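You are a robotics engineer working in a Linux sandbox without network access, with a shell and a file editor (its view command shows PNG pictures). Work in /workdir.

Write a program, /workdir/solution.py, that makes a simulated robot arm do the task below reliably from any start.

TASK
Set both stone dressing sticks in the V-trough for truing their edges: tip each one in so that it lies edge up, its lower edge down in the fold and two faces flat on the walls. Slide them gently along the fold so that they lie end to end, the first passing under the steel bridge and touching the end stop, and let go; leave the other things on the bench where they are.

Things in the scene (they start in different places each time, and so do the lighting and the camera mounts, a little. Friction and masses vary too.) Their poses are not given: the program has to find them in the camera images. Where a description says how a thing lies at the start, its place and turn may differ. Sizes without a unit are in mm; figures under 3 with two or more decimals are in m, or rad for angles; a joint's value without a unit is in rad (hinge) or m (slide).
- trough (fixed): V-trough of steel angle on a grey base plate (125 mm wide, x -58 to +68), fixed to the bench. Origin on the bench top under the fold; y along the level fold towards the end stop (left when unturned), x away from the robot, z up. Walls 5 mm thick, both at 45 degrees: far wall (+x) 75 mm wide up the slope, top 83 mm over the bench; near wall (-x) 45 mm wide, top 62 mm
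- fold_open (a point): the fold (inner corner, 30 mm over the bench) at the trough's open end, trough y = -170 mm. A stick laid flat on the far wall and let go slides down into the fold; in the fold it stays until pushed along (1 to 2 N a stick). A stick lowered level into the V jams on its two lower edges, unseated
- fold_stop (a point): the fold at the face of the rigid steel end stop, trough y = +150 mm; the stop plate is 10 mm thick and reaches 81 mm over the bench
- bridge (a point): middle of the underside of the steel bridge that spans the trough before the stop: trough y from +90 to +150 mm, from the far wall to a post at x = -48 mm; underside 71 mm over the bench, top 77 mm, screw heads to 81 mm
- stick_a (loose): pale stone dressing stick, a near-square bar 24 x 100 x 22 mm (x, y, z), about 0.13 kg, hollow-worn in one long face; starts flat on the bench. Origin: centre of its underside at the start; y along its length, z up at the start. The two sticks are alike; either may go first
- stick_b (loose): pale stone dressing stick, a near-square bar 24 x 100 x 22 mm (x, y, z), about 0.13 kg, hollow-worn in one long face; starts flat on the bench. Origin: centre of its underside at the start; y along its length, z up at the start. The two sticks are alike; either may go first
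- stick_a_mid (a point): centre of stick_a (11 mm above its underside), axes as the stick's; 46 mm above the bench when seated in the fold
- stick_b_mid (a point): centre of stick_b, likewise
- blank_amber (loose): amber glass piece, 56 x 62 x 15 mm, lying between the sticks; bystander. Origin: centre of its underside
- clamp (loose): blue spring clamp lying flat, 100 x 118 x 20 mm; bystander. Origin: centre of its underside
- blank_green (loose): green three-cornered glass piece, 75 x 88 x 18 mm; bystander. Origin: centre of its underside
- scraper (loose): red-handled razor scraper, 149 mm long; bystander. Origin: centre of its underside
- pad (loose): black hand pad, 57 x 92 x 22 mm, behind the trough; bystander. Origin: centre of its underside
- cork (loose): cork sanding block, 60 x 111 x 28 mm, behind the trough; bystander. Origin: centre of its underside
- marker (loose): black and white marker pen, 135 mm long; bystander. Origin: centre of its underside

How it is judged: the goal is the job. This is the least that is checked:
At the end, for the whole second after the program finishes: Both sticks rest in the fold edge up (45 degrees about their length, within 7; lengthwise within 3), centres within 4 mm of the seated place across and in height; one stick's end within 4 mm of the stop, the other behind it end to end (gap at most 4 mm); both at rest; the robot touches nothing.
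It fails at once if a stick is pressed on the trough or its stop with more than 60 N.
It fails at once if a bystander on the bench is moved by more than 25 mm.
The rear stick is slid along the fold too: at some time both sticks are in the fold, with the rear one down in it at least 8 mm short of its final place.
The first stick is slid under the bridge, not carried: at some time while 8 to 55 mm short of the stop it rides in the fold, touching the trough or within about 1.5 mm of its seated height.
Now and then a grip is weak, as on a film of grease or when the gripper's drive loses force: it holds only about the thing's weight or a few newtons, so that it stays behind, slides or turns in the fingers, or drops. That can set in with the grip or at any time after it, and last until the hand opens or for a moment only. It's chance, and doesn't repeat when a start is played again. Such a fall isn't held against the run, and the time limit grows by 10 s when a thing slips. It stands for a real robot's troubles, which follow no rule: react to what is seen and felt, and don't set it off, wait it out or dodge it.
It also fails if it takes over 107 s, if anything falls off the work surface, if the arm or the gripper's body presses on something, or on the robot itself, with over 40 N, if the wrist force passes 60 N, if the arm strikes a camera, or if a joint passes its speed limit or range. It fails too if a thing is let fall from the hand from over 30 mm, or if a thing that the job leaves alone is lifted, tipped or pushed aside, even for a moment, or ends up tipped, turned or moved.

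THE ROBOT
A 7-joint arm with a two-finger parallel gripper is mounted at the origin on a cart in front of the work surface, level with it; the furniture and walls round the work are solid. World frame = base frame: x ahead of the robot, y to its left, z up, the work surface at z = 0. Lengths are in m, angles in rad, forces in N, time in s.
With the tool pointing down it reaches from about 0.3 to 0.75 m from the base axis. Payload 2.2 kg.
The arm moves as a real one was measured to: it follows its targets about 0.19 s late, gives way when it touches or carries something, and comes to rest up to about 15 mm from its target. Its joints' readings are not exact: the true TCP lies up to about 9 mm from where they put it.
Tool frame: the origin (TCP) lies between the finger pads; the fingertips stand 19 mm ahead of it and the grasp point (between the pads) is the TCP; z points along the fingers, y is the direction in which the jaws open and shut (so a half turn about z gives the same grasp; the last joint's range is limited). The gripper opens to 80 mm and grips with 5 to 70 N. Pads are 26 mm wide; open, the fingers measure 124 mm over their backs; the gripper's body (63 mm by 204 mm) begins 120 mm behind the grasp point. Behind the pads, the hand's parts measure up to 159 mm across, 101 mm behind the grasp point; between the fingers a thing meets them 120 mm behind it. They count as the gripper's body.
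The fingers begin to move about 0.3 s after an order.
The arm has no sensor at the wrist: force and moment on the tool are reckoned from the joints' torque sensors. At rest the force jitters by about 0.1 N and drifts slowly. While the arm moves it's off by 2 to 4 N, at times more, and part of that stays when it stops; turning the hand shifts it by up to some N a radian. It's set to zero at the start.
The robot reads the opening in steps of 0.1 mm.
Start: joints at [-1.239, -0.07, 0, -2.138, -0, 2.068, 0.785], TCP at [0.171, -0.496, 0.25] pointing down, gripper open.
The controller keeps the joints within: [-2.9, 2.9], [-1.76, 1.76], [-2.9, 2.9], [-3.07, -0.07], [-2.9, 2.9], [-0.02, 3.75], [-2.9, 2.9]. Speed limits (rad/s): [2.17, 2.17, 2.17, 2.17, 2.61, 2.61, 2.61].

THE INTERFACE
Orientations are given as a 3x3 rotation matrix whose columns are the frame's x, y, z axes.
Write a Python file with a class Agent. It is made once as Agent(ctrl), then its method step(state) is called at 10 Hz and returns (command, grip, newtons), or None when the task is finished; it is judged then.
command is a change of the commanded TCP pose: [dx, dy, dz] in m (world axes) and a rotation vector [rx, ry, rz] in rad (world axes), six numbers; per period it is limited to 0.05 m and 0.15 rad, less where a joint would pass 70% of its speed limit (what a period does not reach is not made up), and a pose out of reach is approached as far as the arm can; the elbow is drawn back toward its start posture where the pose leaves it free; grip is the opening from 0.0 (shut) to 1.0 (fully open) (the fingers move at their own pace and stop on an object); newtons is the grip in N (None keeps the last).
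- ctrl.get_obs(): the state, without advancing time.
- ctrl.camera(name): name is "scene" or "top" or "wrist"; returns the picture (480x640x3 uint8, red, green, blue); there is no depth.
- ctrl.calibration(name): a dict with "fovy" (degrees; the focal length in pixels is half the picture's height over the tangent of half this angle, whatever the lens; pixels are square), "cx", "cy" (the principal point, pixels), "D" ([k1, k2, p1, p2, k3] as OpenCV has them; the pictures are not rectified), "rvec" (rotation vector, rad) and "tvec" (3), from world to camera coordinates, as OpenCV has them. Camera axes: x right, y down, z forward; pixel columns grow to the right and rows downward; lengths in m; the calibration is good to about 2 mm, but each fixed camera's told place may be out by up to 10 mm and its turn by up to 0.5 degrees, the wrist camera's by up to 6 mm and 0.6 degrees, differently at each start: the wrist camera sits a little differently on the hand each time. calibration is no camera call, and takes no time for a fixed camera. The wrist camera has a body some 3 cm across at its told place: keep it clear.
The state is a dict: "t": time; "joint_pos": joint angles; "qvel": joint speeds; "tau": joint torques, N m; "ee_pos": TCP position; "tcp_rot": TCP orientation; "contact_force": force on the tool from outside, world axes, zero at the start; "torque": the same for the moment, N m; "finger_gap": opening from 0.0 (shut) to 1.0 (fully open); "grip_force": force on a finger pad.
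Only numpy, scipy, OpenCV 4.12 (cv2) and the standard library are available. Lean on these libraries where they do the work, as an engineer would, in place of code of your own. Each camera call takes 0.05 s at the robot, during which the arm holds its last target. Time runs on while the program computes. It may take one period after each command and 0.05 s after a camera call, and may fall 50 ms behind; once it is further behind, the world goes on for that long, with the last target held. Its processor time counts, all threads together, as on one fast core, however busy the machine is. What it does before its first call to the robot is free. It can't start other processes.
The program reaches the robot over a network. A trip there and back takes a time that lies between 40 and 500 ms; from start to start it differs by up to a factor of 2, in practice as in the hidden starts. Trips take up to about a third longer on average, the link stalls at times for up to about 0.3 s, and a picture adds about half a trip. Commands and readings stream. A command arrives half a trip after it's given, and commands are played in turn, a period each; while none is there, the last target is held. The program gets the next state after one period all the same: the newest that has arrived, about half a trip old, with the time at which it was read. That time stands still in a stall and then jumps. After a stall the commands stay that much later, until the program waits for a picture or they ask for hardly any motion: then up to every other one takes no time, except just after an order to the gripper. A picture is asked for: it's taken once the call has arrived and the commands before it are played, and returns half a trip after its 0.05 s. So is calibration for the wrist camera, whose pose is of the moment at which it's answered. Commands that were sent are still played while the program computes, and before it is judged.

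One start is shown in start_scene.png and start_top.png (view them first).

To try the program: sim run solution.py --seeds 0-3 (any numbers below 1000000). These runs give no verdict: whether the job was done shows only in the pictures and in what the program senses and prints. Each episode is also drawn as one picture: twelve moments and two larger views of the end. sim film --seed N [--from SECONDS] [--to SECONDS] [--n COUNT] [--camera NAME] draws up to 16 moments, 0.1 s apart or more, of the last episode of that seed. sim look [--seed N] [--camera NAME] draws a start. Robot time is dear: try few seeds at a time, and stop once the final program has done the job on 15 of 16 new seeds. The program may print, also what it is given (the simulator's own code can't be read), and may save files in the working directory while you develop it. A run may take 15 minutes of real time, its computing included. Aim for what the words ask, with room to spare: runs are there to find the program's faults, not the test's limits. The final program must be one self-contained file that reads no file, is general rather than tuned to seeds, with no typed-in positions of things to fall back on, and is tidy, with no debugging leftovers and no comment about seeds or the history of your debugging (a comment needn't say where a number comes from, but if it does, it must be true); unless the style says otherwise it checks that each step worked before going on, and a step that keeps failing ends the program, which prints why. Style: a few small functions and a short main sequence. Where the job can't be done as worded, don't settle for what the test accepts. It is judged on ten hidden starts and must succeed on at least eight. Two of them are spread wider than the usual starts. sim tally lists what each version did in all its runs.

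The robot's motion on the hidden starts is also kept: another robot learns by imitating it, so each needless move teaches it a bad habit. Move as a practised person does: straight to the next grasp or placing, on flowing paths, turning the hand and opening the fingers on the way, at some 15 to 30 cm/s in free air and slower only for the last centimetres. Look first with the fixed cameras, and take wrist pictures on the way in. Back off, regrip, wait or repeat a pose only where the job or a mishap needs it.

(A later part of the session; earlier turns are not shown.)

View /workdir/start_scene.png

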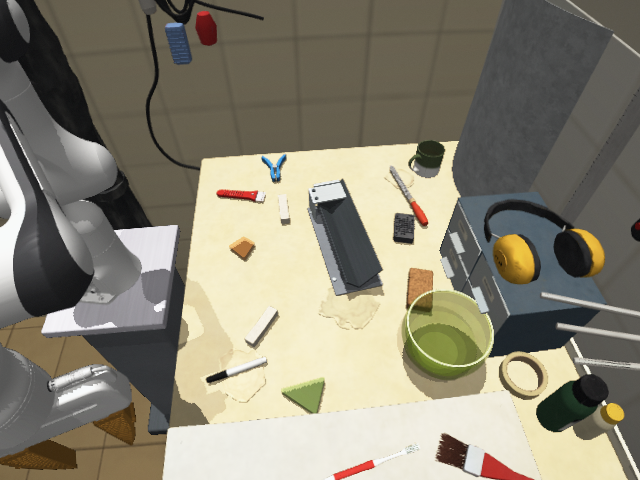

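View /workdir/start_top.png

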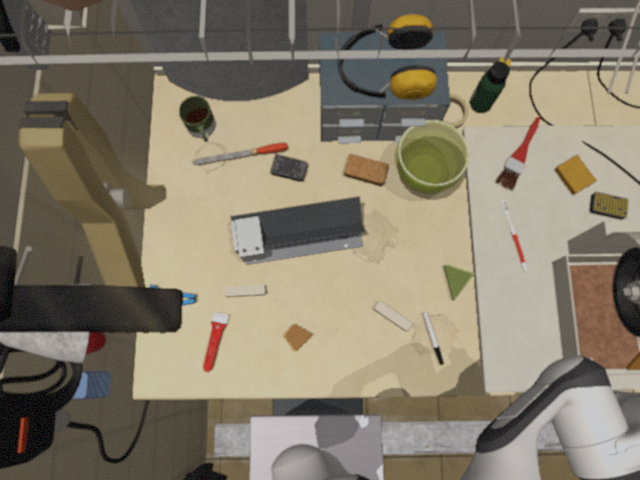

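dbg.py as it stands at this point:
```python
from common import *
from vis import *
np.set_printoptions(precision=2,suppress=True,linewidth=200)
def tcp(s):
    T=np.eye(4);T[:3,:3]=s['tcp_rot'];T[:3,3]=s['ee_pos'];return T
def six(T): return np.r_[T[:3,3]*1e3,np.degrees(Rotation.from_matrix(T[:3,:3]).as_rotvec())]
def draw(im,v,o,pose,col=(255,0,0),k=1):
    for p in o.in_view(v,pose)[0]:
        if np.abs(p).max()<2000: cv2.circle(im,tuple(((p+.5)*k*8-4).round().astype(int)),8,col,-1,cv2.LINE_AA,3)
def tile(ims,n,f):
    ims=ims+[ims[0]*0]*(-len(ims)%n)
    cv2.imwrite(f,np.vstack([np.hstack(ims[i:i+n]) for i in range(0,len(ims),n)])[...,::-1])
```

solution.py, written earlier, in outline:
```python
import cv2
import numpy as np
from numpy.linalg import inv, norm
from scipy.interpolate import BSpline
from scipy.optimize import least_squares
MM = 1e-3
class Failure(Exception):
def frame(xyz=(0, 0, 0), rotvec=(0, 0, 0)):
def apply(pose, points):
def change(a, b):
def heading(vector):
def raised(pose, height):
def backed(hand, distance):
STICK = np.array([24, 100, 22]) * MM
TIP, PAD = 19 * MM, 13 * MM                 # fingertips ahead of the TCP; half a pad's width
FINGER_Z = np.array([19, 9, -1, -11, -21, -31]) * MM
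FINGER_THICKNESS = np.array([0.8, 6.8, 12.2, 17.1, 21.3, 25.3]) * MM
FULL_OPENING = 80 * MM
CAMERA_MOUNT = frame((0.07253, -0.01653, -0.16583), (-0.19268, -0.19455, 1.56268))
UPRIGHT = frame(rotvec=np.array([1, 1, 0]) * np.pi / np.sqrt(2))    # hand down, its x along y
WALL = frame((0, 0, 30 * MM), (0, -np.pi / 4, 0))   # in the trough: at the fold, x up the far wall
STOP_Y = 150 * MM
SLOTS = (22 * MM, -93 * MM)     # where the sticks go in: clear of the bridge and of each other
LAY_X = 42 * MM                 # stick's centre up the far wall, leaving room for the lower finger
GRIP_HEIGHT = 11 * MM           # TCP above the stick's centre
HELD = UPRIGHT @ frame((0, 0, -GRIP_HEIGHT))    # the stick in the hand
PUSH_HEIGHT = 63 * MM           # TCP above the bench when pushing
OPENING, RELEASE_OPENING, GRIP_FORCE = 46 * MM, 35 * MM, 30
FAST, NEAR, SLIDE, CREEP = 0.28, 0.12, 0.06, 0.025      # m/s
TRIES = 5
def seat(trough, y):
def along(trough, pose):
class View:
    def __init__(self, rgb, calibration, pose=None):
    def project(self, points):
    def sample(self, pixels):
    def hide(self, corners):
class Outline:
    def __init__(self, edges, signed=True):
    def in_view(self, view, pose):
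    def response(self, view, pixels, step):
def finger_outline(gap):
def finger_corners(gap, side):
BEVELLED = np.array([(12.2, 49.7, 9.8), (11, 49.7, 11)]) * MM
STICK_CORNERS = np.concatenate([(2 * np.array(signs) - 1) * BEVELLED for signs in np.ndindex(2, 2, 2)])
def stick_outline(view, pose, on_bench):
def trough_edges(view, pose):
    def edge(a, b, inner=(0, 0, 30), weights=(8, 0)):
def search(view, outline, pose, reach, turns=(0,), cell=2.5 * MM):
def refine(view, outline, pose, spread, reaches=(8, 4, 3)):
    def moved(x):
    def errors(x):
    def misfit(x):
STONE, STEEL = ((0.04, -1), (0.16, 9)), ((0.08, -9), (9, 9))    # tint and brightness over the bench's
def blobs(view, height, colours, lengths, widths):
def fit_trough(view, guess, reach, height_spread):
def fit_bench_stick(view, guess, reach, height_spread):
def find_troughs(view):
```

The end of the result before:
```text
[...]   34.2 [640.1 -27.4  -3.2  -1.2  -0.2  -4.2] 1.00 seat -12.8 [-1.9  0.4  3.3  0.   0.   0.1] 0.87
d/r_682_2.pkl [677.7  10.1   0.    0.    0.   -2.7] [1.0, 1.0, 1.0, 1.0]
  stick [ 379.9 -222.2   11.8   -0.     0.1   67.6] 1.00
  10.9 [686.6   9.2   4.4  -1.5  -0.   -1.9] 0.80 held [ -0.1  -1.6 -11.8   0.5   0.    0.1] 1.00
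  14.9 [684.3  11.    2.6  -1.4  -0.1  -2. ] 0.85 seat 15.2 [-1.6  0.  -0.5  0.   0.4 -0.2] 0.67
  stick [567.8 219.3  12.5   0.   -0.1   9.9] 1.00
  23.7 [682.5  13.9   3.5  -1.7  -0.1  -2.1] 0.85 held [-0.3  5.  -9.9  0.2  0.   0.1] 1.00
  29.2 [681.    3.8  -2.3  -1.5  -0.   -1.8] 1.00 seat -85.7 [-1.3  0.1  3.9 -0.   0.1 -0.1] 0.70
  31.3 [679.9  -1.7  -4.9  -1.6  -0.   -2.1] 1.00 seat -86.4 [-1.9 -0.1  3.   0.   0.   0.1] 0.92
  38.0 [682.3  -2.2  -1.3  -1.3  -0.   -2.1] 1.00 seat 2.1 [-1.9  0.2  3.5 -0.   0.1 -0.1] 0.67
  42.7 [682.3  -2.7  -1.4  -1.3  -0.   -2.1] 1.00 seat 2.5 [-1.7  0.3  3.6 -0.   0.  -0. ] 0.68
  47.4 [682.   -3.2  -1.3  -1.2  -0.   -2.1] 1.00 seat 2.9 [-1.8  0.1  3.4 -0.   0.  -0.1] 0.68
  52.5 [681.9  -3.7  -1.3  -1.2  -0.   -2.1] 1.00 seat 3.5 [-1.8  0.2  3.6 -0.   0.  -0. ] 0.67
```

```bash
cd /workdir; cat > t12.py <<'E'
from dbg import *
import solution as S,sys
ims=[]
for f,i in(('d/r_682_2.pkl',7),('d/r_612_82.pkl',7)):
    R=pickle.load(open(f,'rb'));rgb,c,pose,st,fits=R['pics'][i];v=S.View(rgb,c,pose);h=tcp(st)
    for s in(1,-1): v.hide(apply(h,S.finger_corners(st['finger_gap']*.08,s)))
    T,q=S.fit_trough(v,fits[0][2],.018,.004);print(apply(inv(T),pose[:3,3])*1e3)
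    im=cv2.resize(cv2.undistort(rgb,v.K,c['D']),None,fx=3,fy=3,interpolation=cv2.INTER_CUBIC);im=(255*(im/255.)**.6).astype('u1')
    L=[((x,-170,z),(x,150,z)) for x,z in((53,83),(56.6,79.5),(0,30),(-31.8,61.8),(-35.4,58.3),(-58,6))]+[((0,-170,30),(53,-170,83)),((0,-170,30),(-31.8,-170,61.8))]
    draw(im,v,Outline([(np.array(a)*MM,np.array(b)*MM,(0,0,0),(0,0)) for a,b in L],.004),T,(255,0,0),3)
    ims.append(im[:1050,600:1600])
tile(ims,2,'a.png')
E
python3 t12.py
```

View /workdir/a.png

```text
[-19.76 -79.85 275.46]
[-17.51 -81.12 280.9 ]
```

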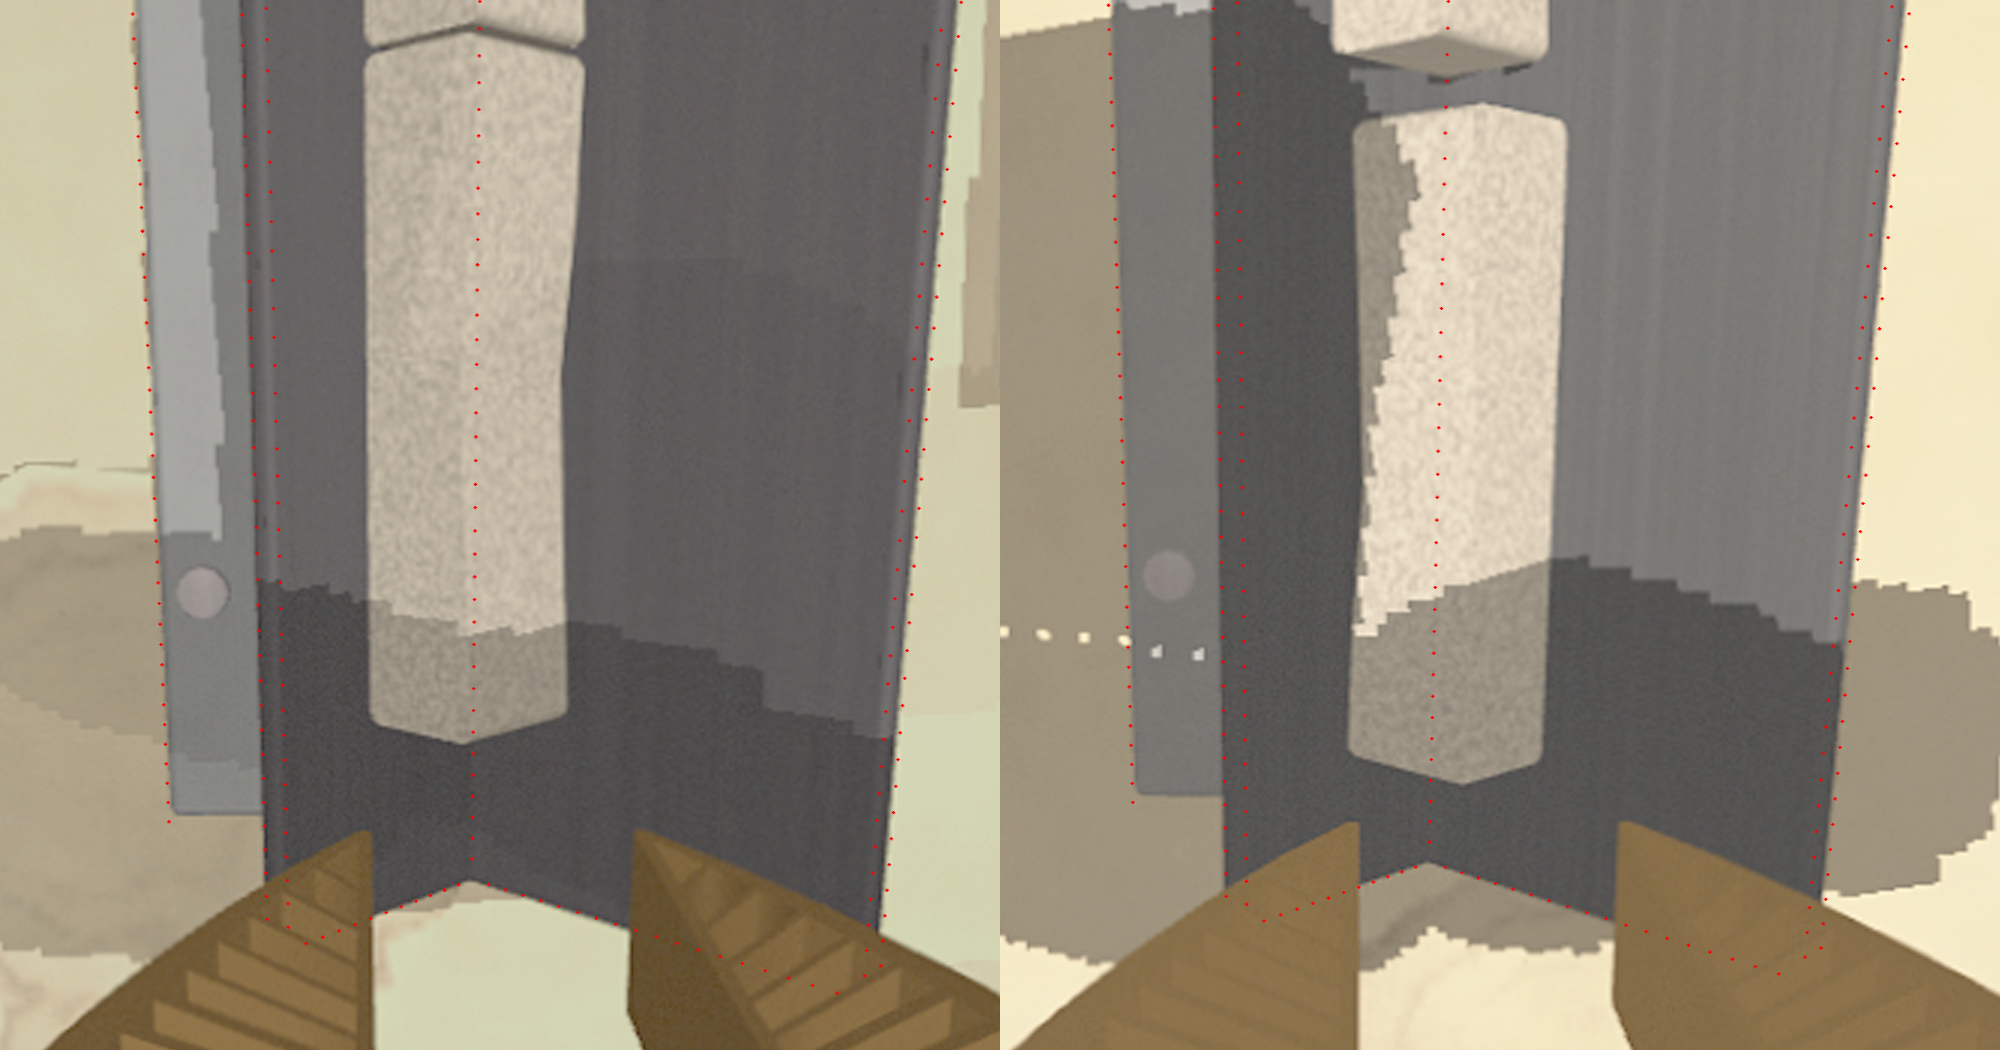

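```bash
cd /workdir; sim film --seed 6 --from 13.1 --to 14.6 --n 16 --camera wrist
```

```text
picture: /workdir/pics/part_0_6.png
```

View /workdir/pics/part_0_6.png

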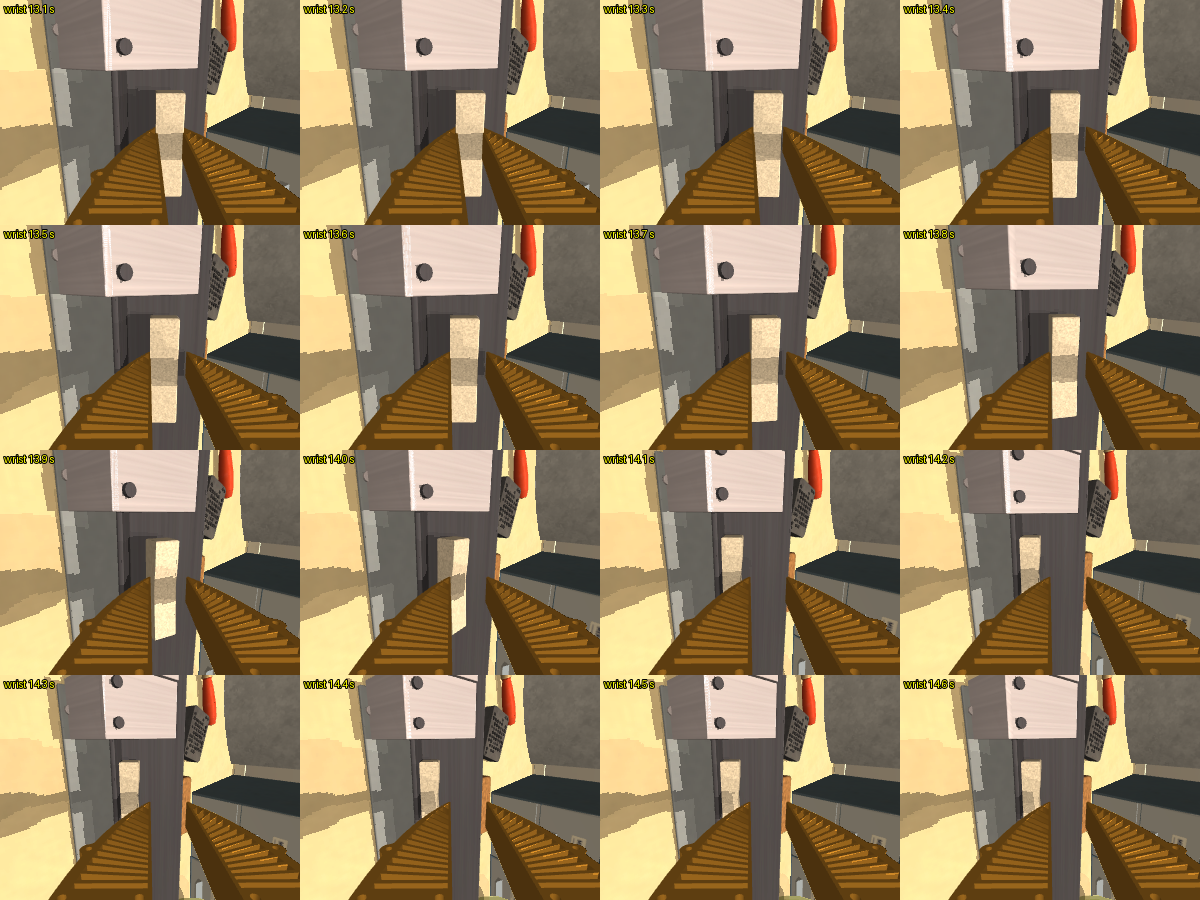

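```bash
cd /workdir && cat -n solution.py
```

```bash
cd /workdir && cat dev.py ed.py rv.py t11.py; ls; ls d | head -50; sim tally
```

```text
     1	"""Lay two stone sticks edge up in a V-trough and slide them end to end against its stop.
     2	
     3	The fixed cameras give rough places, and a wrist picture on the way in refines each one. A stick
     4	is gripped from above, laid flat on the far wall and let go, so that it slides into the fold.
     5	One push with the shut fingers then takes both sticks under the bridge to the stop.
     6	Poses are 4x4 matrices. A stick's pose is at its centre, with y along its length.
     7	"""
     8	import cv2
     9	import numpy as np
    10	from numpy.linalg import inv, norm
    11	from scipy.interpolate import BSpline
    12	from scipy.optimize import least_squares
    13	
    14	cv2.setNumThreads(1)
    15	MM = 1e-3
    16	
    17	
    18	class Failure(Exception):
    19	    """A step has kept failing."""
    20	
    21	
    22	def frame(xyz=(0, 0, 0), rotvec=(0, 0, 0)):
    23	    pose = np.eye(4)
    24	    pose[:3, :3] = cv2.Rodrigues(np.array(rotvec, float))[0]
    25	    pose[:3, 3] = xyz
    26	    return pose
    27	
    28	
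    29	def apply(pose, points):
    30	    return np.asarray(points) @ pose[:3, :3].T + pose[:3, 3]
    31	
    32	
    33	def change(a, b):
    34	    """Shift and rotation vector from pose a to pose b, in world axes."""
    35	    turn = b[:3, :3] @ a[:3, :3].T
    36	    sine = (turn - turn.T)[[2, 0, 1], [1, 2, 0]] / 2
    37	    angle = np.arctan2(norm(sine), (np.trace(turn) - 1) / 2)
    38	    return np.r_[b[:3, 3] - a[:3, 3], sine / np.sinc(angle / np.pi)]
    39	
    40	
    41	def heading(vector):
    42	    return np.arctan2(vector[1], vector[0])
    43	
    44	
    45	def raised(pose, height):
    46	    return frame((0, 0, height)) @ pose
    47	
    48	
    49	def backed(hand, distance):
    50	    return hand @ frame((0, 0, -distance))
    51	
    52	
    53	# ---------------------------------------------------------------- geometry
    54	
    55	STICK = np.array([24, 100, 22]) * MM
    56	TIP, PAD = 19 * MM, 13 * MM                 # fingertips ahead of the TCP; half a pad's width
    57	FINGER_Z = np.array([19, 9, -1, -11, -21, -31]) * MM
    58	FINGER_THICKNESS = np.array([0.8, 6.8, 12.2, 17.1, 21.3, 25.3]) * MM
    59	FULL_OPENING = 80 * MM
    60	CAMERA_MOUNT = frame((0.07253, -0.01653, -0.16583), (-0.19268, -0.19455, 1.56268))
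    61	UPRIGHT = frame(rotvec=np.array([1, 1, 0]) * np.pi / np.sqrt(2))    # hand down, its x along y
    62	WALL = frame((0, 0, 30 * MM), (0, -np.pi / 4, 0))   # in the trough: at the fold, x up the far wall
    63	STOP_Y = 150 * MM
    64	
    65	SLOTS = (22 * MM, -93 * MM)     # where the sticks go in: clear of the bridge and of each other
    66	LAY_X = 42 * MM                 # stick's centre up the far wall, leaving room for the lower finger
    67	GRIP_HEIGHT = 11 * MM           # TCP above the stick's centre
    68	HELD = UPRIGHT @ frame((0, 0, -GRIP_HEIGHT))    # the stick in the hand
    69	PUSH_HEIGHT = 63 * MM           # TCP above the bench when pushing
    70	OPENING, RELEASE_OPENING, GRIP_FORCE = 46 * MM, 35 * MM, 30
    71	FAST, NEAR, SLIDE, CREEP = 0.28, 0.12, 0.06, 0.025      # m/s
    72	TRIES = 5
    73	
    74	
    75	def seat(trough, y):
    76	    return trough @ WALL @ frame((STICK[0] / 2, y, STICK[2] / 2))
    77	
    78	
    79	def along(trough, pose):
    80	    return apply(inv(trough), pose[:3, 3])[1]
    81	
    82	
    83	# ---------------------------------------------------------------- vision
    84	
    85	class View:
    86	    """An undistorted picture as two maps: tint (log of blue over green) and brightness (log green).
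    87	    Tint hardly changes in shadow; it rises from the fingers to the bench, the stone and the steel."""
    88	
    89	    def __init__(self, rgb, calibration, pose=None):
    90	        f = rgb.shape[0] / 2 / np.tan(np.radians(calibration["fovy"]) / 2)
    91	        self.K = np.array([[f, 0, calibration["cx"]], [0, f, calibration["cy"]], [0, 0, 1]])
    92	        self.pose = inv(frame(calibration["tvec"], calibration["rvec"])) if pose is None else pose
    93	        rgb = cv2.undistort(rgb, self.K, np.asarray(calibration["D"])).astype(np.float32)
    94	        _, green, blue = cv2.split(np.log(cv2.GaussianBlur(rgb, (0, 0), 0.7) + 4))
    95	        self.maps = cv2.merge([blue - green, green])
    96	
    97	    def project(self, points):
    98	        p = apply(inv(self.pose), points) @ self.K.T
    99	        return p[..., :2] / p[..., 2:]
   100	
   101	    def sample(self, pixels):
   102	        return cv2.remap(self.maps, pixels.astype(np.float32), None, cv2.INTER_LINEAR,
   103	                         borderValue=(np.nan,) * 4)
   104	
   105	    def hide(self, corners):
   106	        """Blank out a convex body."""
   107	        mask = np.zeros(self.maps.shape[:2], np.uint8)
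   108	        cv2.fillConvexPoly(mask, cv2.convexHull(self.project(corners).round().astype(np.int32)), 1)
   109	        self.maps[cv2.dilate(mask, np.ones((5, 5))) > 0] = np.nan
   110	
   111	
   112	class Outline:
   113	    """Points on a thing's edges. An edge is (start, end, a point on its inner side, weights);
   114	    the weights scale the inward step in tint and brightness to a response of 1 or more."""
   115	
   116	    def __init__(self, edges, signed=True):
   117	        rows = []
   118	        for a, b, inner, weights in edges:
   119	            a, b = np.array(a), np.array(b)
   120	            shares = np.linspace(0, 1, int(2.5 * np.sqrt(norm(b - a) / MM)))[1:-1]
   121	            rows += [np.r_[a + (b - a) * s, b - a, inner, weights] for s in shares]
   122	        self.points, self.runs, self.inner, self.weights = np.split(np.array(rows), [3, 6, 9], axis=1)
   123	        self.signed = signed
   124	
   125	    def in_view(self, view, pose):
   126	        """The points' pixels and inward normals."""
   127	        pixels, ahead, inner = (view.project(apply(pose, p))
   128	                                for p in (self.points, self.points + 0.01 * self.runs, self.inner))
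   129	        normals = (ahead - pixels)[:, ::-1] * [1, -1]
   130	        normals *= np.sign(np.sum(normals * (inner - pixels), axis=1, keepdims=True))
   131	        return pixels, normals / (norm(normals, axis=1, keepdims=True) + 1e-9)
   132	
   133	    def response(self, view, pixels, step):
   134	        response = np.sum((view.sample(pixels + step) - view.sample(pixels - step)) * self.weights, axis=-1)
   135	        return response if self.signed else np.abs(response)
   136	
   137	
   138	def finger_outline(gap):
   139	    edges = []
   140	    for side in (1, -1):
   141	        y = side * (gap / 2 + 0.2 * MM)
   142	        back = [(PAD, y + side * t, z) for t, z in zip(FINGER_THICKNESS, FINGER_Z)]
   143	        line = [(-PAD, y, -0.04), (-PAD, y, TIP), (PAD, y, TIP)] + back[1:]
   144	        edges += [(a, b, (0, y + side * 0.008, -0.02), (-4, 0)) for a, b in zip(line, line[1:])]
   145	    return Outline(edges)
   146	
   147	
   148	def finger_corners(gap, side):
   149	    profile = [(0, TIP), (0, -0.08), (0.045, -0.08), (0.035, -0.04), *zip(FINGER_THICKNESS, FINGER_Z)]
   150	    return np.array([(x, side * (gap / 2 + t), z) for t, z in profile for x in (PAD, -PAD)])
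   151	
   152	
   153	BEVELLED = np.array([(12.2, 49.7, 9.8), (11, 49.7, 11)]) * MM
   154	STICK_CORNERS = np.concatenate([(2 * np.array(signs) - 1) * BEVELLED for signs in np.ndindex(2, 2, 2)])
   155	
   156	
   157	def stick_outline(view, pose, on_bench):
   158	    """The silhouette of a stick at about this pose."""
   159	    pixels = view.project(apply(pose, STICK_CORNERS)).astype(np.float32)
   160	    hull = STICK_CORNERS[cv2.convexHull(pixels, returnPoints=False)[:, 0]]
   161	    return Outline([(a, b, (0, 0, 0), (20, 0)) for a, b in zip(hull, np.roll(hull, 1, axis=0))], on_bench)
   162	
   163	
   164	def trough_edges(view, pose):
   165	    """Edges along the trough (far rim, base plate) and across it (open end, bridge if in view)."""
   166	    def edge(a, b, inner=(0, 0, 30), weights=(8, 0)):
   167	        return (*np.array([a, b, inner]) * MM, weights)
   168	
   169	    eye = apply(inv(pose), view.pose[:3, 3]) / MM
   170	    rim = (53.5, 82.5) if eye[0] + eye[2] < 136 else (55.6, 80.2)
   171	    base = (-58, 1) if eye[0] < -58 else (-57.5, 5.5)
   172	    lengthwise = [edge((x, -170, z), (x, 150, z)) for x, z in (rim, base)]
   173	    across = [edge((-57, -165, 5), (-42, -165, 5))]
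   174	    if eye[0] > -80:
   175	        across += [edge((5, -170, 35), (52, -170, 82), (28, 0, 58))]
   176	    if view.project(apply(pose, (0, 0.1, 0.077)))[1] > 0:
   177	        across += [edge(a, (47, y, 77), (0, 120, 77), (0, 4)) for a, y in (((-30, 90, 76), 90), ((47, 90, 77), 150))]
   178	    return lengthwise, across
   179	
   180	
   181	def search(view, outline, pose, reach, turns=(0,), cell=2.5 * MM):
   182	    """The best match over shifts along the pose's x and y and turns about its z."""
   183	    dx, dy = np.meshgrid(*(np.arange(-r, r + cell / 2, cell) for r in reach))
   184	    shifts = np.c_[dx.ravel(), dy.ravel()] @ pose[:3, :2].T
   185	    width = max(1.5, 0.8 * cell * view.K[0, 0] / norm(pose[:3, 3] - view.pose[:3, 3]))
   186	    matches = []
   187	    for turn in turns:
   188	        turned = pose @ frame(rotvec=(0, 0, turn))
   189	        pixels = view.project(apply(turned, outline.points) + shifts[:, None])
   190	        response = outline.response(view, pixels, outline.in_view(view, turned)[1] * width)
   191	        scores = np.nan_to_num(np.clip(response, -1, 1)).mean(axis=1) - norm(shifts, axis=1)
   192	        matches.append((scores.max(), frame(shifts[scores.argmax()]) @ turned))
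   193	    return max(matches, key=lambda match: match[0])[1]
   194	
   195	
   196	def refine(view, outline, pose, spread, reaches=(8, 4, 3)):
   197	    """Fit a pose to the edges within so many pixels; spread says how far each of its six freedoms
   198	    may be out. Returns the pose and the share of the visible outline that lies on an edge."""
   199	    def moved(x):
   200	        return pose @ frame(*np.split(x * spread, 2))
   201	
   202	    def errors(x):
   203	        return np.sum((view.project(apply(moved(x), outline.points)) - edge) * normals, axis=1)[found]
   204	
   205	    def misfit(x):
   206	        error = errors(x)
   207	        return np.r_[np.sign(error) * softness * np.sqrt(np.log1p((error / softness) ** 2)), x]
   208	
   209	    x = np.zeros(6)
   210	    for reach in reaches:
   211	        softness = reach / 3
   212	        pixels, normals = outline.in_view(view, moved(x))
   213	        offsets = np.arange(-reach, reach + 0.1, 0.25)
   214	        response = outline.response(view, pixels + offsets[:, None, None] * normals, 1.25 * normals)
   215	        visible = np.isfinite(response[len(offsets) // 2])
   216	        response = np.nan_to_num(response)
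   217	        found = visible & (response.max(axis=0) > 0.4)
   218	        edge = pixels + offsets[response.argmax(axis=0), None] * normals
   219	        x = least_squares(misfit, x, method="lm", max_nfev=60, xtol=1e-3, ftol=1e-3).x
   220	    return moved(x), np.sum(np.abs(errors(x)) < 2) / max(visible.sum(), 0.4 * len(pixels))
   221	
   222	
   223	STONE, STEEL = ((0.04, -1), (0.16, 9)), ((0.08, -9), (9, 9))    # tint and brightness over the bench's
   224	
   225	
   226	def blobs(view, height, colours, lengths, widths):
   227	    """Poses of the oblong patches of these colours and sizes, taken to lie at this height."""
   228	    cell, corner = 3 * MM, np.array([0.22, -0.42])
   229	    x, y = np.meshgrid(np.arange(corner[0], 0.80, cell), np.arange(corner[1], 0.44, cell))
   230	    maps = view.sample(view.project(np.dstack([x, y, np.full_like(x, height)])))
   231	    bright = maps[maps[..., 1] >= np.nanmedian(maps[..., 1])]
   232	    mask = cv2.morphologyEx(cv2.inRange(maps - np.median(bright, axis=0), *colours), cv2.MORPH_OPEN, np.ones((3, 3)))
   233	    poses = []
   234	    for contour in cv2.findContours(mask, cv2.RETR_EXTERNAL, cv2.CHAIN_APPROX_SIMPLE)[0]:
   235	        centre, size, angle = cv2.minAreaRect(contour)
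   236	        if lengths[0] < max(size) * cell < lengths[1] and widths[0] < min(size) * cell < widths[1]:
   237	            yaw = (np.radians(angle) + (size[0] < size[1]) * np.pi / 2) % np.pi - np.pi / 2
   238	            poses.append(frame((*(corner + np.array(centre) * cell), height), (0, 0, yaw)))
   239	    return poses
   240	
   241	
   242	def fit_trough(view, guess, reach, height_spread):
   243	    lengthwise, across = trough_edges(view, guess)
   244	    pose = search(view, Outline(lengthwise), guess, (reach, 0), (-0.03, 0, 0.03))
   245	    pose = search(view, Outline(across), pose, (0, reach))
   246	    return refine(view, Outline(lengthwise + across), pose, (0.01, 0.004, height_spread, 3 * height_spread, height_spread, 0.03),
   247	                  (12, 6, 3) if height_spread else (6, 3, 2))
   248	
   249	
   250	def fit_bench_stick(view, guess, reach, height_spread):
   251	    pose = search(view, stick_outline(view, guess, True), guess, (reach, reach), np.linspace(-0.21, 0.21, 7))
   252	    return refine(view, stick_outline(view, pose, True), pose, (0.01, 0.01, height_spread, 0.003, 0.003, 0.1),
   253	                  (8, 4, 3) if height_spread else (3, 2))
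   254	
   255	
   256	def find_troughs(view):
   257	    fits = [fit_trough(view, blob @ frame((-0.008, 0.005, -0.04)), 0.025, 0)
   258	            for blob in blobs(view, 0.04, STEEL, (0.30, 0.42), (0.10, 0.22))]
   259	    return [fit for fit in fits if fit[1] > 0.5]
   260	
   261	
   262	def find_sticks(view):
   263	    fits = [fit_bench_stick(view, blob, 0.008, 0)
   264	            for blob in blobs(view, STICK[2] / 2, STONE, (0.08, 0.135), (0.016, 0.055))]
   265	    return [fit for fit in fits if fit[1] > 0.6]
   266	
   267	
   268	def fit_loose_stick(view, guess):
   269	    """A stick lying anyhow on the trough."""
   270	    fits = []
   271	    for roll in (0, np.pi / 4):
   272	        pose = frame(guess[:3, 3], (0, 0, heading(guess[:3, 1]) - np.pi / 2))
   273	        pose = search(view, stick_outline(view, pose, False), pose, (0.015, 0.015), np.linspace(-0.1, 0.1, 3))
   274	        pose = pose @ frame(rotvec=(0, roll, 0))
   275	        for reaches in ((12, 8), (6, 3)):
   276	            pose, quality = refine(view, stick_outline(view, pose, False), pose,
   277	                                   (0.01, 0.01, 0.01, 0.1, 0.1, 0.1), reaches)
   278	        fits.append((pose, quality))
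   279	    return max(fits, key=lambda fit: fit[1])
   280	
   281	
   282	def find_loose_sticks(view, trough):
   283	    guesses = blobs(view, 0.06, STONE, (0.06, 0.135), (0.016, 0.055))
   284	    fits = [fit_loose_stick(view, guess) for guess in guesses
   285	            if np.all(np.abs(apply(inv(trough), guess[:3, 3])[:2]) < (0.08, 0.21))]
   286	    return [fit for fit in fits if fit[1] > 0.6]
   287	
< truncated lines 288-406 >
... axis=1) / TURN_RATE,
   407	                                   swings.max(axis=1) / JOINT_RATE, swings[:, 5] / wrist_rate], axis=0)])
   408	    rise, fall = RAMPS * (1 if speed > NEAR else 0.5)
   409	    periods = int(10 * (times[-1] + (rise + fall) / 2)) + 1
   410	    t = (np.arange(periods) + 0.5) / 10
   411	    pace = np.sin(np.pi / 2 * np.minimum(t / rise, 1)) ** 2 * np.sin(np.pi / 2 * np.minimum(t[::-1] / fall, 1)) ** 2
   412	    return [hand_at(share) for share in np.interp(np.cumsum(pace) / pace.sum() * times[-1], times, shares)]
   413	
   414	
   415	class Robot:
   416	    """Motions are generators that yield one command a period."""
   417	
   418	    def __init__(self, ctrl):
   419	        self.ctrl, self.state = ctrl, ctrl.get_obs()
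   420	        self.q = np.array(self.state["joint_pos"])      # where the commands so far lead
   421	        self.goal = self.hand
   422	        self.lead = np.zeros(7)                         # how far the targets lead the joints
   423	        self.opening = FULL_OPENING
   424	        self.lens, self.mount = ctrl.calibration("wrist"), None
   425	
   426	    @property
   427	    def hand(self):
   428	        pose = frame(self.state["ee_pos"])
   429	        pose[:3, :3] = self.state["tcp_rot"]
   430	        return pose
   431	
   432	    @property
   433	    def gap(self):
   434	        return self.state["finger_gap"] * FULL_OPENING
   435	
   436	    def command(self, hand):
   437	        q = follow(self.q, hand)
   438	        self.goal = hand
   439	        before = kinematics(self.q + self.lead)[0]
   440	        slack = 3 * np.abs(q - self.q)
   441	        self.lead += np.clip(np.sign(q - self.q) * STICTION - self.lead, -slack, slack)
   442	        self.q = q
   443	        return change(before, kinematics(q + self.lead)[0]), self.opening / FULL_OPENING, GRIP_FORCE
   444	
   445	    def wait(self, periods, until=lambda: False):
   446	        for _ in range(periods):
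   447	            if until():
   448	                return
   449	            yield self.command(self.goal)
   450	
   451	    def move(self, poses, speed=FAST, end_speed=None, until=lambda: False):
   452	        """Returns whether the move was cut short."""
   453	        pace = np.zeros(7)
   454	        for hand in plan(self.q, poses, speed, end_speed):
   455	            if until():
   456	                for share in (0.6, 0.25):
   457	                    yield self.command(kinematics(self.q + share * pace)[0])
   458	                return True
   459	            before = self.q
   460	            yield self.command(hand)
   461	            pace = self.q - before
   462	        return False
   463	
   464	    def resists(self, direction, newtons):
   465	        """A test for a rise, from now on, in the force against a direction."""
   466	        rest = np.array(self.state["contact_force"])
   467	        return lambda: (rest - self.state["contact_force"]) @ direction > newtons
   468	
   469	    def fixed_view(self, name):
   470	        return View(self.ctrl.camera(name), self.ctrl.calibration(name))
   471	
   472	    def look(self):
   473	        """A wrist picture with the fingers blanked out; the next move starts from where the arm is."""
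   474	        yield from self.wait(2)
   475	        rgb = self.ctrl.camera("wrist")
   476	        self.state = self.ctrl.get_obs()
   477	        target = kinematics(self.q + self.lead)[0]
   478	        self.q, self.goal = np.array(self.state["joint_pos"]), self.hand
   479	        self.lead += 0.3 * np.clip(toward(self.q, target, 0.03)[0] - self.lead, -STICTION, STICTION)
   480	        view = View(rgb, self.lens, CAMERA_MOUNT)
   481	        if self.mount is None:      # the fingers in the first picture show how the camera sits
   482	            outline = finger_outline(self.gap)
   483	            guess = search(view, outline, np.eye(4), (0.009, 0.009), cell=1.5 * MM)
   484	            fingers, quality = refine(view, outline, guess, (0.0035,) * 3 + (0.005,) * 3)
   485	            self.mount = inv(fingers) @ CAMERA_MOUNT if quality > 0.6 else CAMERA_MOUNT
   486	        view.pose = self.hand @ self.mount
   487	        for side in (1, -1):
   488	            view.hide(apply(self.hand, finger_corners(self.gap, side)))
   489	        return view
   490	
   491	
   492	# ---------------------------------------------------------------- the job
   493	
   494	class Agent:
   495	    def __init__(self, ctrl):
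   496	        self.robot = Robot(ctrl)
   497	        self.trough = None
   498	        self.commands = self.job()
   499	
   500	    def step(self, state):
   501	        self.robot.state = state
   502	        try:
   503	            return next(self.commands, None)
   504	        except Failure as failure:
   505	            print(f"Giving up: {failure}.")
   506	            return None
   507	
   508	    def job(self):
   509	        first, second = self.survey()
   510	        front = yield from self.lay_in(first, SLOTS[0], second)
   511	        if front < SLOTS[0] - 10 * MM:      # it fell in too far back to leave room for the other
   512	            yield from self.push(front, SLOTS[0])
   513	        rear = yield from self.lay_in(second, SLOTS[1], seat(self.trough, SLOTS[0]))
   514	        yield from self.slide_home(rear)
   515	        print("Both sticks are seated end to end at the stop.")
   516	
   517	    def survey(self):
   518	        """Find the trough, and return the sticks, the one nearer the hand first."""
   519	        for _ in range(TRIES):
   520	            views = [self.robot.fixed_view(name) for name in ("top", "scene")]
   521	            troughs = merge([fit for view in views for fit in find_troughs(view)])
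   522	            sticks = merge([fit for view in views for fit in find_sticks(view)])[:2]
   523	            if troughs and len(sticks) == 2:
   524	                self.trough = troughs[0]
   525	                return sorted(sticks, key=lambda stick: norm(stick[:3, 3] - self.robot.hand[:3, 3]))
   526	        raise Failure("the fixed cameras do not show the trough and two sticks")
   527	
   528	    def lay_in(self, stick, slot, other):
   529	        """Get a stick seated in the fold, and return where along it."""
   530	        for _ in range(TRIES):
   531	            if (yield from self.pick(stick)):
   532	                if (yield from self.place(slot)):
   533	                    y = yield from self.check_seated(slot)
   534	                    if y is not None:
   535	                        return y
   536	                elif stick[2, 3] < 0.02 and norm((self.robot.hand - stick)[:2, 3]) < 0.05:
   537	                    continue        # it stayed behind or fell straight back
   538	            stick, y = yield from self.find_again(other)
   539	            if y is not None:
   540	                return y
   541	        raise Failure("a stick could not be seated in the fold")
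   542	
   543	    def grasp_pose(self, stick, like=None):
   544	        """The hand over a stick's middle: turned as it is in `like`, else with the least turning."""
   545	        def turning(hand):
   546	            roll = posture(hand, self.robot.q)[6]
   547	            return abs(roll - self.robot.q[6]) + 1.1 * abs(roll + np.pi / 4) + 9 * (abs(roll) > 2.6)
   548	
   549	        centre = stick[:3, 3] + (0, 0, GRIP_HEIGHT)
   550	        hands = [frame(centre, (0, 0, heading(stick[:3, 1]) + side * np.pi / 2)) @ UPRIGHT for side in (1, -1)]
   551	        return min(hands, key=turning if like is None else lambda hand: -hand[:3, 0] @ like[:3, 0])
   552	
   553	    def clear_of_trough(self):
   554	        """Via poses that take the hand up before it travels, if it is low."""
   555	        hand = self.robot.goal
   556	        return [backed(hand, 0.13 - hand[2, 3])] if hand[2, 3] < 0.115 else []
   557	
   558	    def pick(self, stick):
   559	        robot = self.robot
   560	        robot.opening = OPENING
   561	        hover = self.grasp_pose(stick) @ frame((-0.012, 0, -0.065))
   562	        yield from robot.move(self.clear_of_trough() + [raised(hover, 0.05), hover])
   563	        view = yield from robot.look()
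   564	        if stick[2, 3] < 0.02:
   565	            stick, quality = fit_bench_stick(view, stick, 0.028, 0.004)
   566	        else:
   567	            stick, quality = fit_loose_stick(view, stick)
   568	        if quality < 0.6:
   569	            print("The stick is not where it was expected.")
   570	            return False
   571	        grasp = self.grasp_pose(stick, hover)
   572	        blocked = robot.resists(grasp[:3, 2], 10)
   573	        yield from robot.move([raised(grasp, 0.04), grasp], NEAR, SLIDE, blocked)
   574	        return (yield from self.grip())
   575	
   576	    def grip(self):
   577	        """Shut the fingers on the stick, afresh if they do not build up their force."""
   578	        robot = self.robot
   579	        for _ in range(3):
   580	            robot.opening = 0
   581	            yield from robot.wait(25, lambda: robot.gap < 0.026)
   582	            yield from robot.wait(5, lambda: robot.state["grip_force"] > 0.8 * GRIP_FORCE)
   583	            if not 0.019 < robot.gap < 0.026:
   584	                break
   585	            if robot.state["grip_force"] > 0.8 * GRIP_FORCE:
   586	                return True
   587	            print("The grip is weak; gripping again.")
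   588	            robot.opening = RELEASE_OPENING
   589	            yield from robot.wait(15, lambda: robot.gap > 0.028)
   590	        print(f"The grip failed at an opening of {robot.gap / MM:.1f} mm.")
   591	        return False
   592	
   593	    def place(self, slot):
   594	        """Carry the stick over, lay it flat on the far wall and let go."""
   595	        def dropped():
   596	            return robot.gap < 0.015
   597	
   598	        def lay_pose(held):
   599	            return self.trough @ WALL @ frame((LAY_X, slot, STICK[2] / 2)) @ inv(held)
   600	
   601	        robot = self.robot
   602	        hover = frame((-0.03, 0, 0.05)) @ lay_pose(HELD)
   603	        path = [raised(robot.goal, max(0.04, 0.135 - robot.goal[2, 3])), frame((-0.02, 0, 0.035)) @ hover, hover]
   604	        if not (yield from robot.move(path, until=dropped)):
   605	            view = yield from self.sight_trough(0.03)
   606	        if not dropped():
   607	            lay = lay_pose(fit_held_stick(view, robot.hand))
   608	            touched = robot.resists(lay[:3, 2], 8)
   609	            yield from robot.move([frame((-0.012, 0, 0.026)) @ lay, lay], NEAR, CREEP,
   610	                                  lambda: touched() or dropped())
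   611	        if dropped():
   612	            print("The stick has slipped out of the fingers.")
   613	            return False
   614	        robot.opening = RELEASE_OPENING
   615	        yield from robot.wait(4)
   616	        return True
   617	
   618	    def sight_trough(self, reach=0.018):
   619	        """Take a wrist picture and correct the trough's pose by it."""
   620	        for _ in range(TRIES):
   621	            view = yield from self.robot.look()
   622	            trough, quality = fit_trough(view, self.trough, reach, 0.004)
   623	            if quality > 0.6:
   624	                self.trough = trough
   625	                return view
   626	            reach = 0.035
   627	        raise Failure("the wrist camera does not show the trough")
   628	
   629	    def check_seated(self, slot):
   630	        """Draw the fingers out, and return where the stick has come to rest in the fold."""
   631	        robot = self.robot
   632	        path = [backed(robot.goal, 0.045)]
   633	        last = slot == SLOTS[1]
   634	        if last:
   635	            path += [raised(backed(robot.goal, 0.05), 0.03), self.pusher(slot - 0.01, 0.055)]
   636	        else:
   637	            path += [raised(backed(robot.goal, 0.06), 0.015)]
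   638	        yield from robot.move(path, FAST if last else NEAR)
   639	        view = yield from self.sight_trough()
   640	        y = fit_seated_stick(view, self.trough, slot, 0.02)
   641	        if y is None:
   642	            print("The stick has not slid into the fold.")
   643	        return y
   644	
   645	    def find_again(self, other):
   646	        """Look for a stick lost near the hand: its pose, and its place along the fold if seated."""
   647	        robot = self.robot
   648	        lost = robot.hand[:3, 3]
   649	        robot.opening = OPENING
   650	        yaw = heading(robot.goal[:3, 0]) - np.pi / 2
   651	        lookout = frame((*lost[:2], 0.17), (0, 0, yaw)) @ UPRIGHT @ frame((-0.03, 0, 0))
   652	        yield from robot.move(self.clear_of_trough() + [lookout])
   653	        for name in ("wrist", "scene", "top"):
   654	            view = (yield from robot.look()) if name == "wrist" else robot.fixed_view(name)
   655	            fits = find_sticks(view) + find_loose_sticks(view, self.trough)
   656	            for stick in merge([fit for fit in fits if norm((fit[0] - other)[:2, 3]) > 0.04]):
   657	                y = along(self.trough, stick)
   658	                near_fold = name == "wrist" and norm((stick - seat(self.trough, y))[:2, 3]) < 0.02
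   659	                return stick, fit_seated_stick(view, self.trough, y, 0.015) if near_fold else None
   660	        raise Failure("a dropped stick is nowhere to be seen")
   661	
   662	    def pusher(self, y, height=0):
   663	        """The upright hand in the fold, touching the rear end of a stick centred at y."""
   664	        return self.trough @ frame((0, y - STICK[1] / 2 - PAD, PUSH_HEIGHT + height)) @ UPRIGHT
   665	
   666	    def push(self, start, end, press=0):
   667	        """Slide a seated stick from start to end with the shut fingers; return where it is then seen."""
   668	        robot = self.robot
   669	        robot.opening = 0
   670	        yield from robot.move([self.pusher(start - 0.013, 0.035), self.pusher(start - 0.013)], NEAR, SLIDE)
   671	        stopped = robot.resists(self.trough[:3, 1], 14)
   672	        yield from robot.move([self.pusher(end + press)], SLIDE, CREEP, stopped)
   673	        yield from robot.move([self.pusher(end - 0.012), self.pusher(end - 0.014, 0.02), self.pusher(end - 0.01, 0.06)], NEAR)
   674	        view = yield from self.sight_trough()
   675	        return fit_seated_stick(view, self.trough, end, 0.03)
   676	
   677	    def slide_home(self, rear):
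   678	        home = STOP_Y - 1.5 * STICK[1]
   679	        for attempt in range(TRIES):
   680	            rear = yield from self.push(rear, home, press=(9 + 4 * attempt) * MM)
   681	            if rear is None:
   682	                raise Failure("the rear stick is no longer seated in the fold")
   683	            if rear > home - 3 * MM:
   684	                return
   685	            print(f"The sticks are {(home - rear) / MM:.1f} mm short.")
   686	        raise Failure("the sticks do not reach the stop")
```

```text
import sys,os,pickle,time; sys.path.insert(0,'/workdir')
import numpy as np, cv2, solution as S
from solution import *
np.set_printoptions(precision=1,suppress=True,linewidth=200)
REC=dict(log=[],pics=[],fits=[]); A=[None]
def six(T): return np.r_[T[:3,3]*1e3,np.degrees(cv2.Rodrigues(T[:3,:3])[0].ravel())]
def say(*a): print('%.1f'%A[0].robot.state['t'],*a)
oi=S.View.__init__
def vi(s,rgb,c,pose=None):
    oi(s,rgb,c,pose); s.id=len(REC['pics']); REC['pics'].append([rgb,c,s.pose,A[0].robot.state,[]])
S.View.__init__=vi
orf=S.refine
def rf(v,o,p,*a,**k):
    r=orf(v,o,p,*a,**k); REC['pics'][v.id][4].append((o.in_view(v,r[0])[0],r[1],r[0])); REC['pics'][v.id][2]=v.pose; return r
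S.refine=rf
def wrap(n,f):
    o=getattr(S,n)
    def w(*a):
        r=o(*a); f(r,*a); return r
    setattr(S,n,w)
wrap('fit_bench_stick',lambda r,v,g,re,h: h and say('stick',six(r[0]),'d',change(g,r[0])[:3]*1e3,'q%.2f'%r[1]))
wrap('fit_trough',lambda r,v,g,re,sp: sp and say('trough',six(r[0]),'d',change(g,r[0])[:3]*1e3,'q%.2f'%r[1]))
wrap('fit_held_stick',lambda r,v,h: say('held',six(UPRIGHT@r),'q%.2f'%REC['pics'][v.id][4][-1][1]))
wrap('fit_seated_stick',lambda r,v,t,y,re: say('seated',r and round(r*1e3,1),six(inv(seat(t,y))@REC['pics'][v.id][4][-1][2]),'q%.2f'%REC['pics'][v.id][4][-1][1]))
wrap('fit_loose_stick',lambda r,v,g: say('loose',six(inv(A[0].trough)@r[0]),'q%.2f'%r[1]))
ol=S.Robot.look
def look(s):
    g=s.goal; tg=kinematics(s.q+s.lead)[0]; l0=s.lead.copy(); v=yield from ol(s); e=change(g,s.hand); say('look err',e[:3]*1e3,np.degrees(e[3:]),'v%.3f'%np.abs(s.state['qvel']).max(),'lead',(l0*1e3).round(),(s.lead*1e3).round()); return v
S.Robot.look=look
ow=S.Agent.grip
def gr(s):
    r=yield from ow(s); e=change(s.robot.goal,s.robot.hand); say('grip err',e[:3]*1e3,np.degrees(e[3:]),s.robot.gap*1e3); return r
S.Agent.grip=gr
class Agent(S.Agent):
    def __init__(s,c): A[0]=s; super().__init__(c); s.lo=None; s.due=[]
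    def hook(s,r): return r
    def step(s,st):
        try: r=super().step(st)
        except Exception:
            import traceback; print(traceback.format_exc()); r=None
        R=s.robot; REC['log'].append((st,R.goal.copy(),R.q.copy(),R.opening,s.trough,r,R.lead.copy()))
        if s.lo is not None and s.lo<.026<R.gap and R.opening==RELEASE_OPENING and R.hand[2,2]>-.9: say('release',apply(inv(s.trough@WALL),R.hand[:3,3])*1e3,six(inv(s.trough@WALL@UPRIGHT)@R.hand)[3:],'F',st['contact_force']-REC['log'][-18][0]['contact_force'])
        s.lo=R.gap
        if r is None:
            k='%d_%d'%(s.trough[0,3]*1e3,s.trough[1,3]*1e3) if s.trough is not None else 'x'
            f='/workdir/d/r_%s.pkl'%k; pickle.dump(REC,open(f,'wb')); print(f)
            return None
        return s.hook(r)
s=open('/workdir/solution.py').read()
def rep(a,b):
    global s
    assert s.count(a)==1,a
    s=s.replace(a,b)
def between(a,b,new):
    global s
    i=s.index(a);j=s.index(b,i) if b else len(s);s=s[:i]+new+s[j:]
def save(): open('/workdir/solution.py','w').write(s)
from dbg import *
import solution as S,sys
R=pickle.load(open(sys.argv[1],'rb'));ims=[]
for rgb,c,pose,st,fits in R['pics'][2:]:
    im=cv2.undistort(rgb,K(c),c['D'])
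    for px,q,_ in fits:
        for p in px:
            if np.abs(p).max()<2000: cv2.circle(im,tuple((p*8).round().astype(int)),10,(255,0,0) if q<.6 else (0,255,255),-1,cv2.LINE_AA,3)
    cv2.putText(im,'%.1f'%st['t'],(5,25),0,.8,(255,0,255),2);ims.append(im)
tile(ims,3 if len(ims)<=9 else 4,sys.argv[2])
if len(sys.argv)>3:
  for i,(s,g,q,o,tr,*_) in enumerate(R['log']):
    e=S.change(g,tcp(s));print(i,'%.2f'%s['t'],(g[:3,3]*1e3).round(),(e[:3]*1e3).round(1),np.degrees(e[3:]).round(1),s['contact_force'].round(1),'%.0f %.1f %.0f'%(o*1e3,s['finger_gap']*80,s['grip_force']))
from dbg import *
import solution as S,sys
np.set_printoptions(precision=1)
for f in sys.argv[1:]:
    R=pickle.load(open(f,'rb'));V=[S.View(*p[:2]) for p in R['pics'][:2]];T=S.merge([x for v in V for x in S.find_troughs(v)])[0];print(f,six(T),[round(float(q),2) for v in V for p,q in S.find_sticks(v)])
    for rgb,c,pose,st,fits in R['pics'][2:]:
        v=S.View(rgb,c,pose);h=tcp(st)
        for s in(1,-1): v.hide(apply(h,S.finger_corners(st['finger_gap']*.08,s)))
        if apply(inv(T),h[:3,3])[0]<-.06:
            r=S.fit_bench_stick(v,fits[-1][2],.02,.004) if fits else (T,0);print('  stick',six(r[0]),'%.2f'%r[1]);continue
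        T,q=S.fit_trough(v,T,.03 if .02<st['finger_gap']*.08<.025 else .018,.004);print('  %.1f'%st['t'],six(T),'%.2f'%q,end=' ')
        o=S.refine;Q=[]
        def rf(*a): r=o(*a);Q.append(r);return r
        S.refine=rf
        if .02<st['finger_gap']*.08<.025: print('held',six(S.UPRIGHT@S.fit_held_stick(v,h)),'%.2f'%Q[-1][1])
        elif fits:
            y=S.along(T,fits[-1][2]);r=S.fit_seated_stick(v,T,y,.02);print('seat',r and round(r*1e3,1),six(inv(S.seat(T,y))@Q[-1][0]),'%.2f'%Q[-1][1])
        S.refine=o
a.png
b.png
c.png
common.py
d
dbg.py
dev.py
e2.py
e3.py
ed.py
emu.py
ex1.py
grab.py
iksim.py
l3.txt
l4.txt
l5.txt
m_scene.png
m_top.png
pics
pl.py
rv.py
show.py
solution.py
start_scene.png
start_top.png
t1.py
t10.py
t11.py
t12.py
t2.py
t3.py
t4.py
t5.py
t6.py
t7.py
t8.py
t9.py
vis.py
w.png
e_611.pkl
e_652.pkl
r_593_84.pkl
r_612_82.pkl
r_614_93.pkl
r_638_-41.pkl
r_659_-11.pkl
r_663_7.pkl
r_666_19.pkl
r_682_2.pkl
s0_867.pkl
s10_980.pkl
s11_983.pkl
s1_865.pkl
s2_914.pkl
s3_918.pkl
s4_916.pkl
s5_917.pkl
s6_947.pkl
s7_950.pkl
s8_953.pkl
s9_961.pkl
version 1, grab.py: 12 runs, on seeds 0-11; peak wrist force 0 N, highest fall 0 mm, largest shift of a thing to be left alone 0 mm
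version 2, ex1.py: 2 runs, on seeds 3-4; peak wrist force 17 N, highest fall 0 mm, largest shift of a thing to be left alone 0 mm
version 3, dev.py: 2 runs, on seeds 3-4; peak wrist force 22 N, highest fall 14 mm, largest shift of a thing to be left alone 0 mm
version 4, dev.py: 2 runs, on seeds 3-4; peak wrist force 15 N, highest fall 3 mm, largest shift of a thing to be left alone 0 mm
version 5, dev.py: 4 runs, on seeds 3-6; peak wrist force 36 N, highest fall 4 mm, largest shift of a thing to be left alone 0 mm
The program as it stands hasn't run.
```

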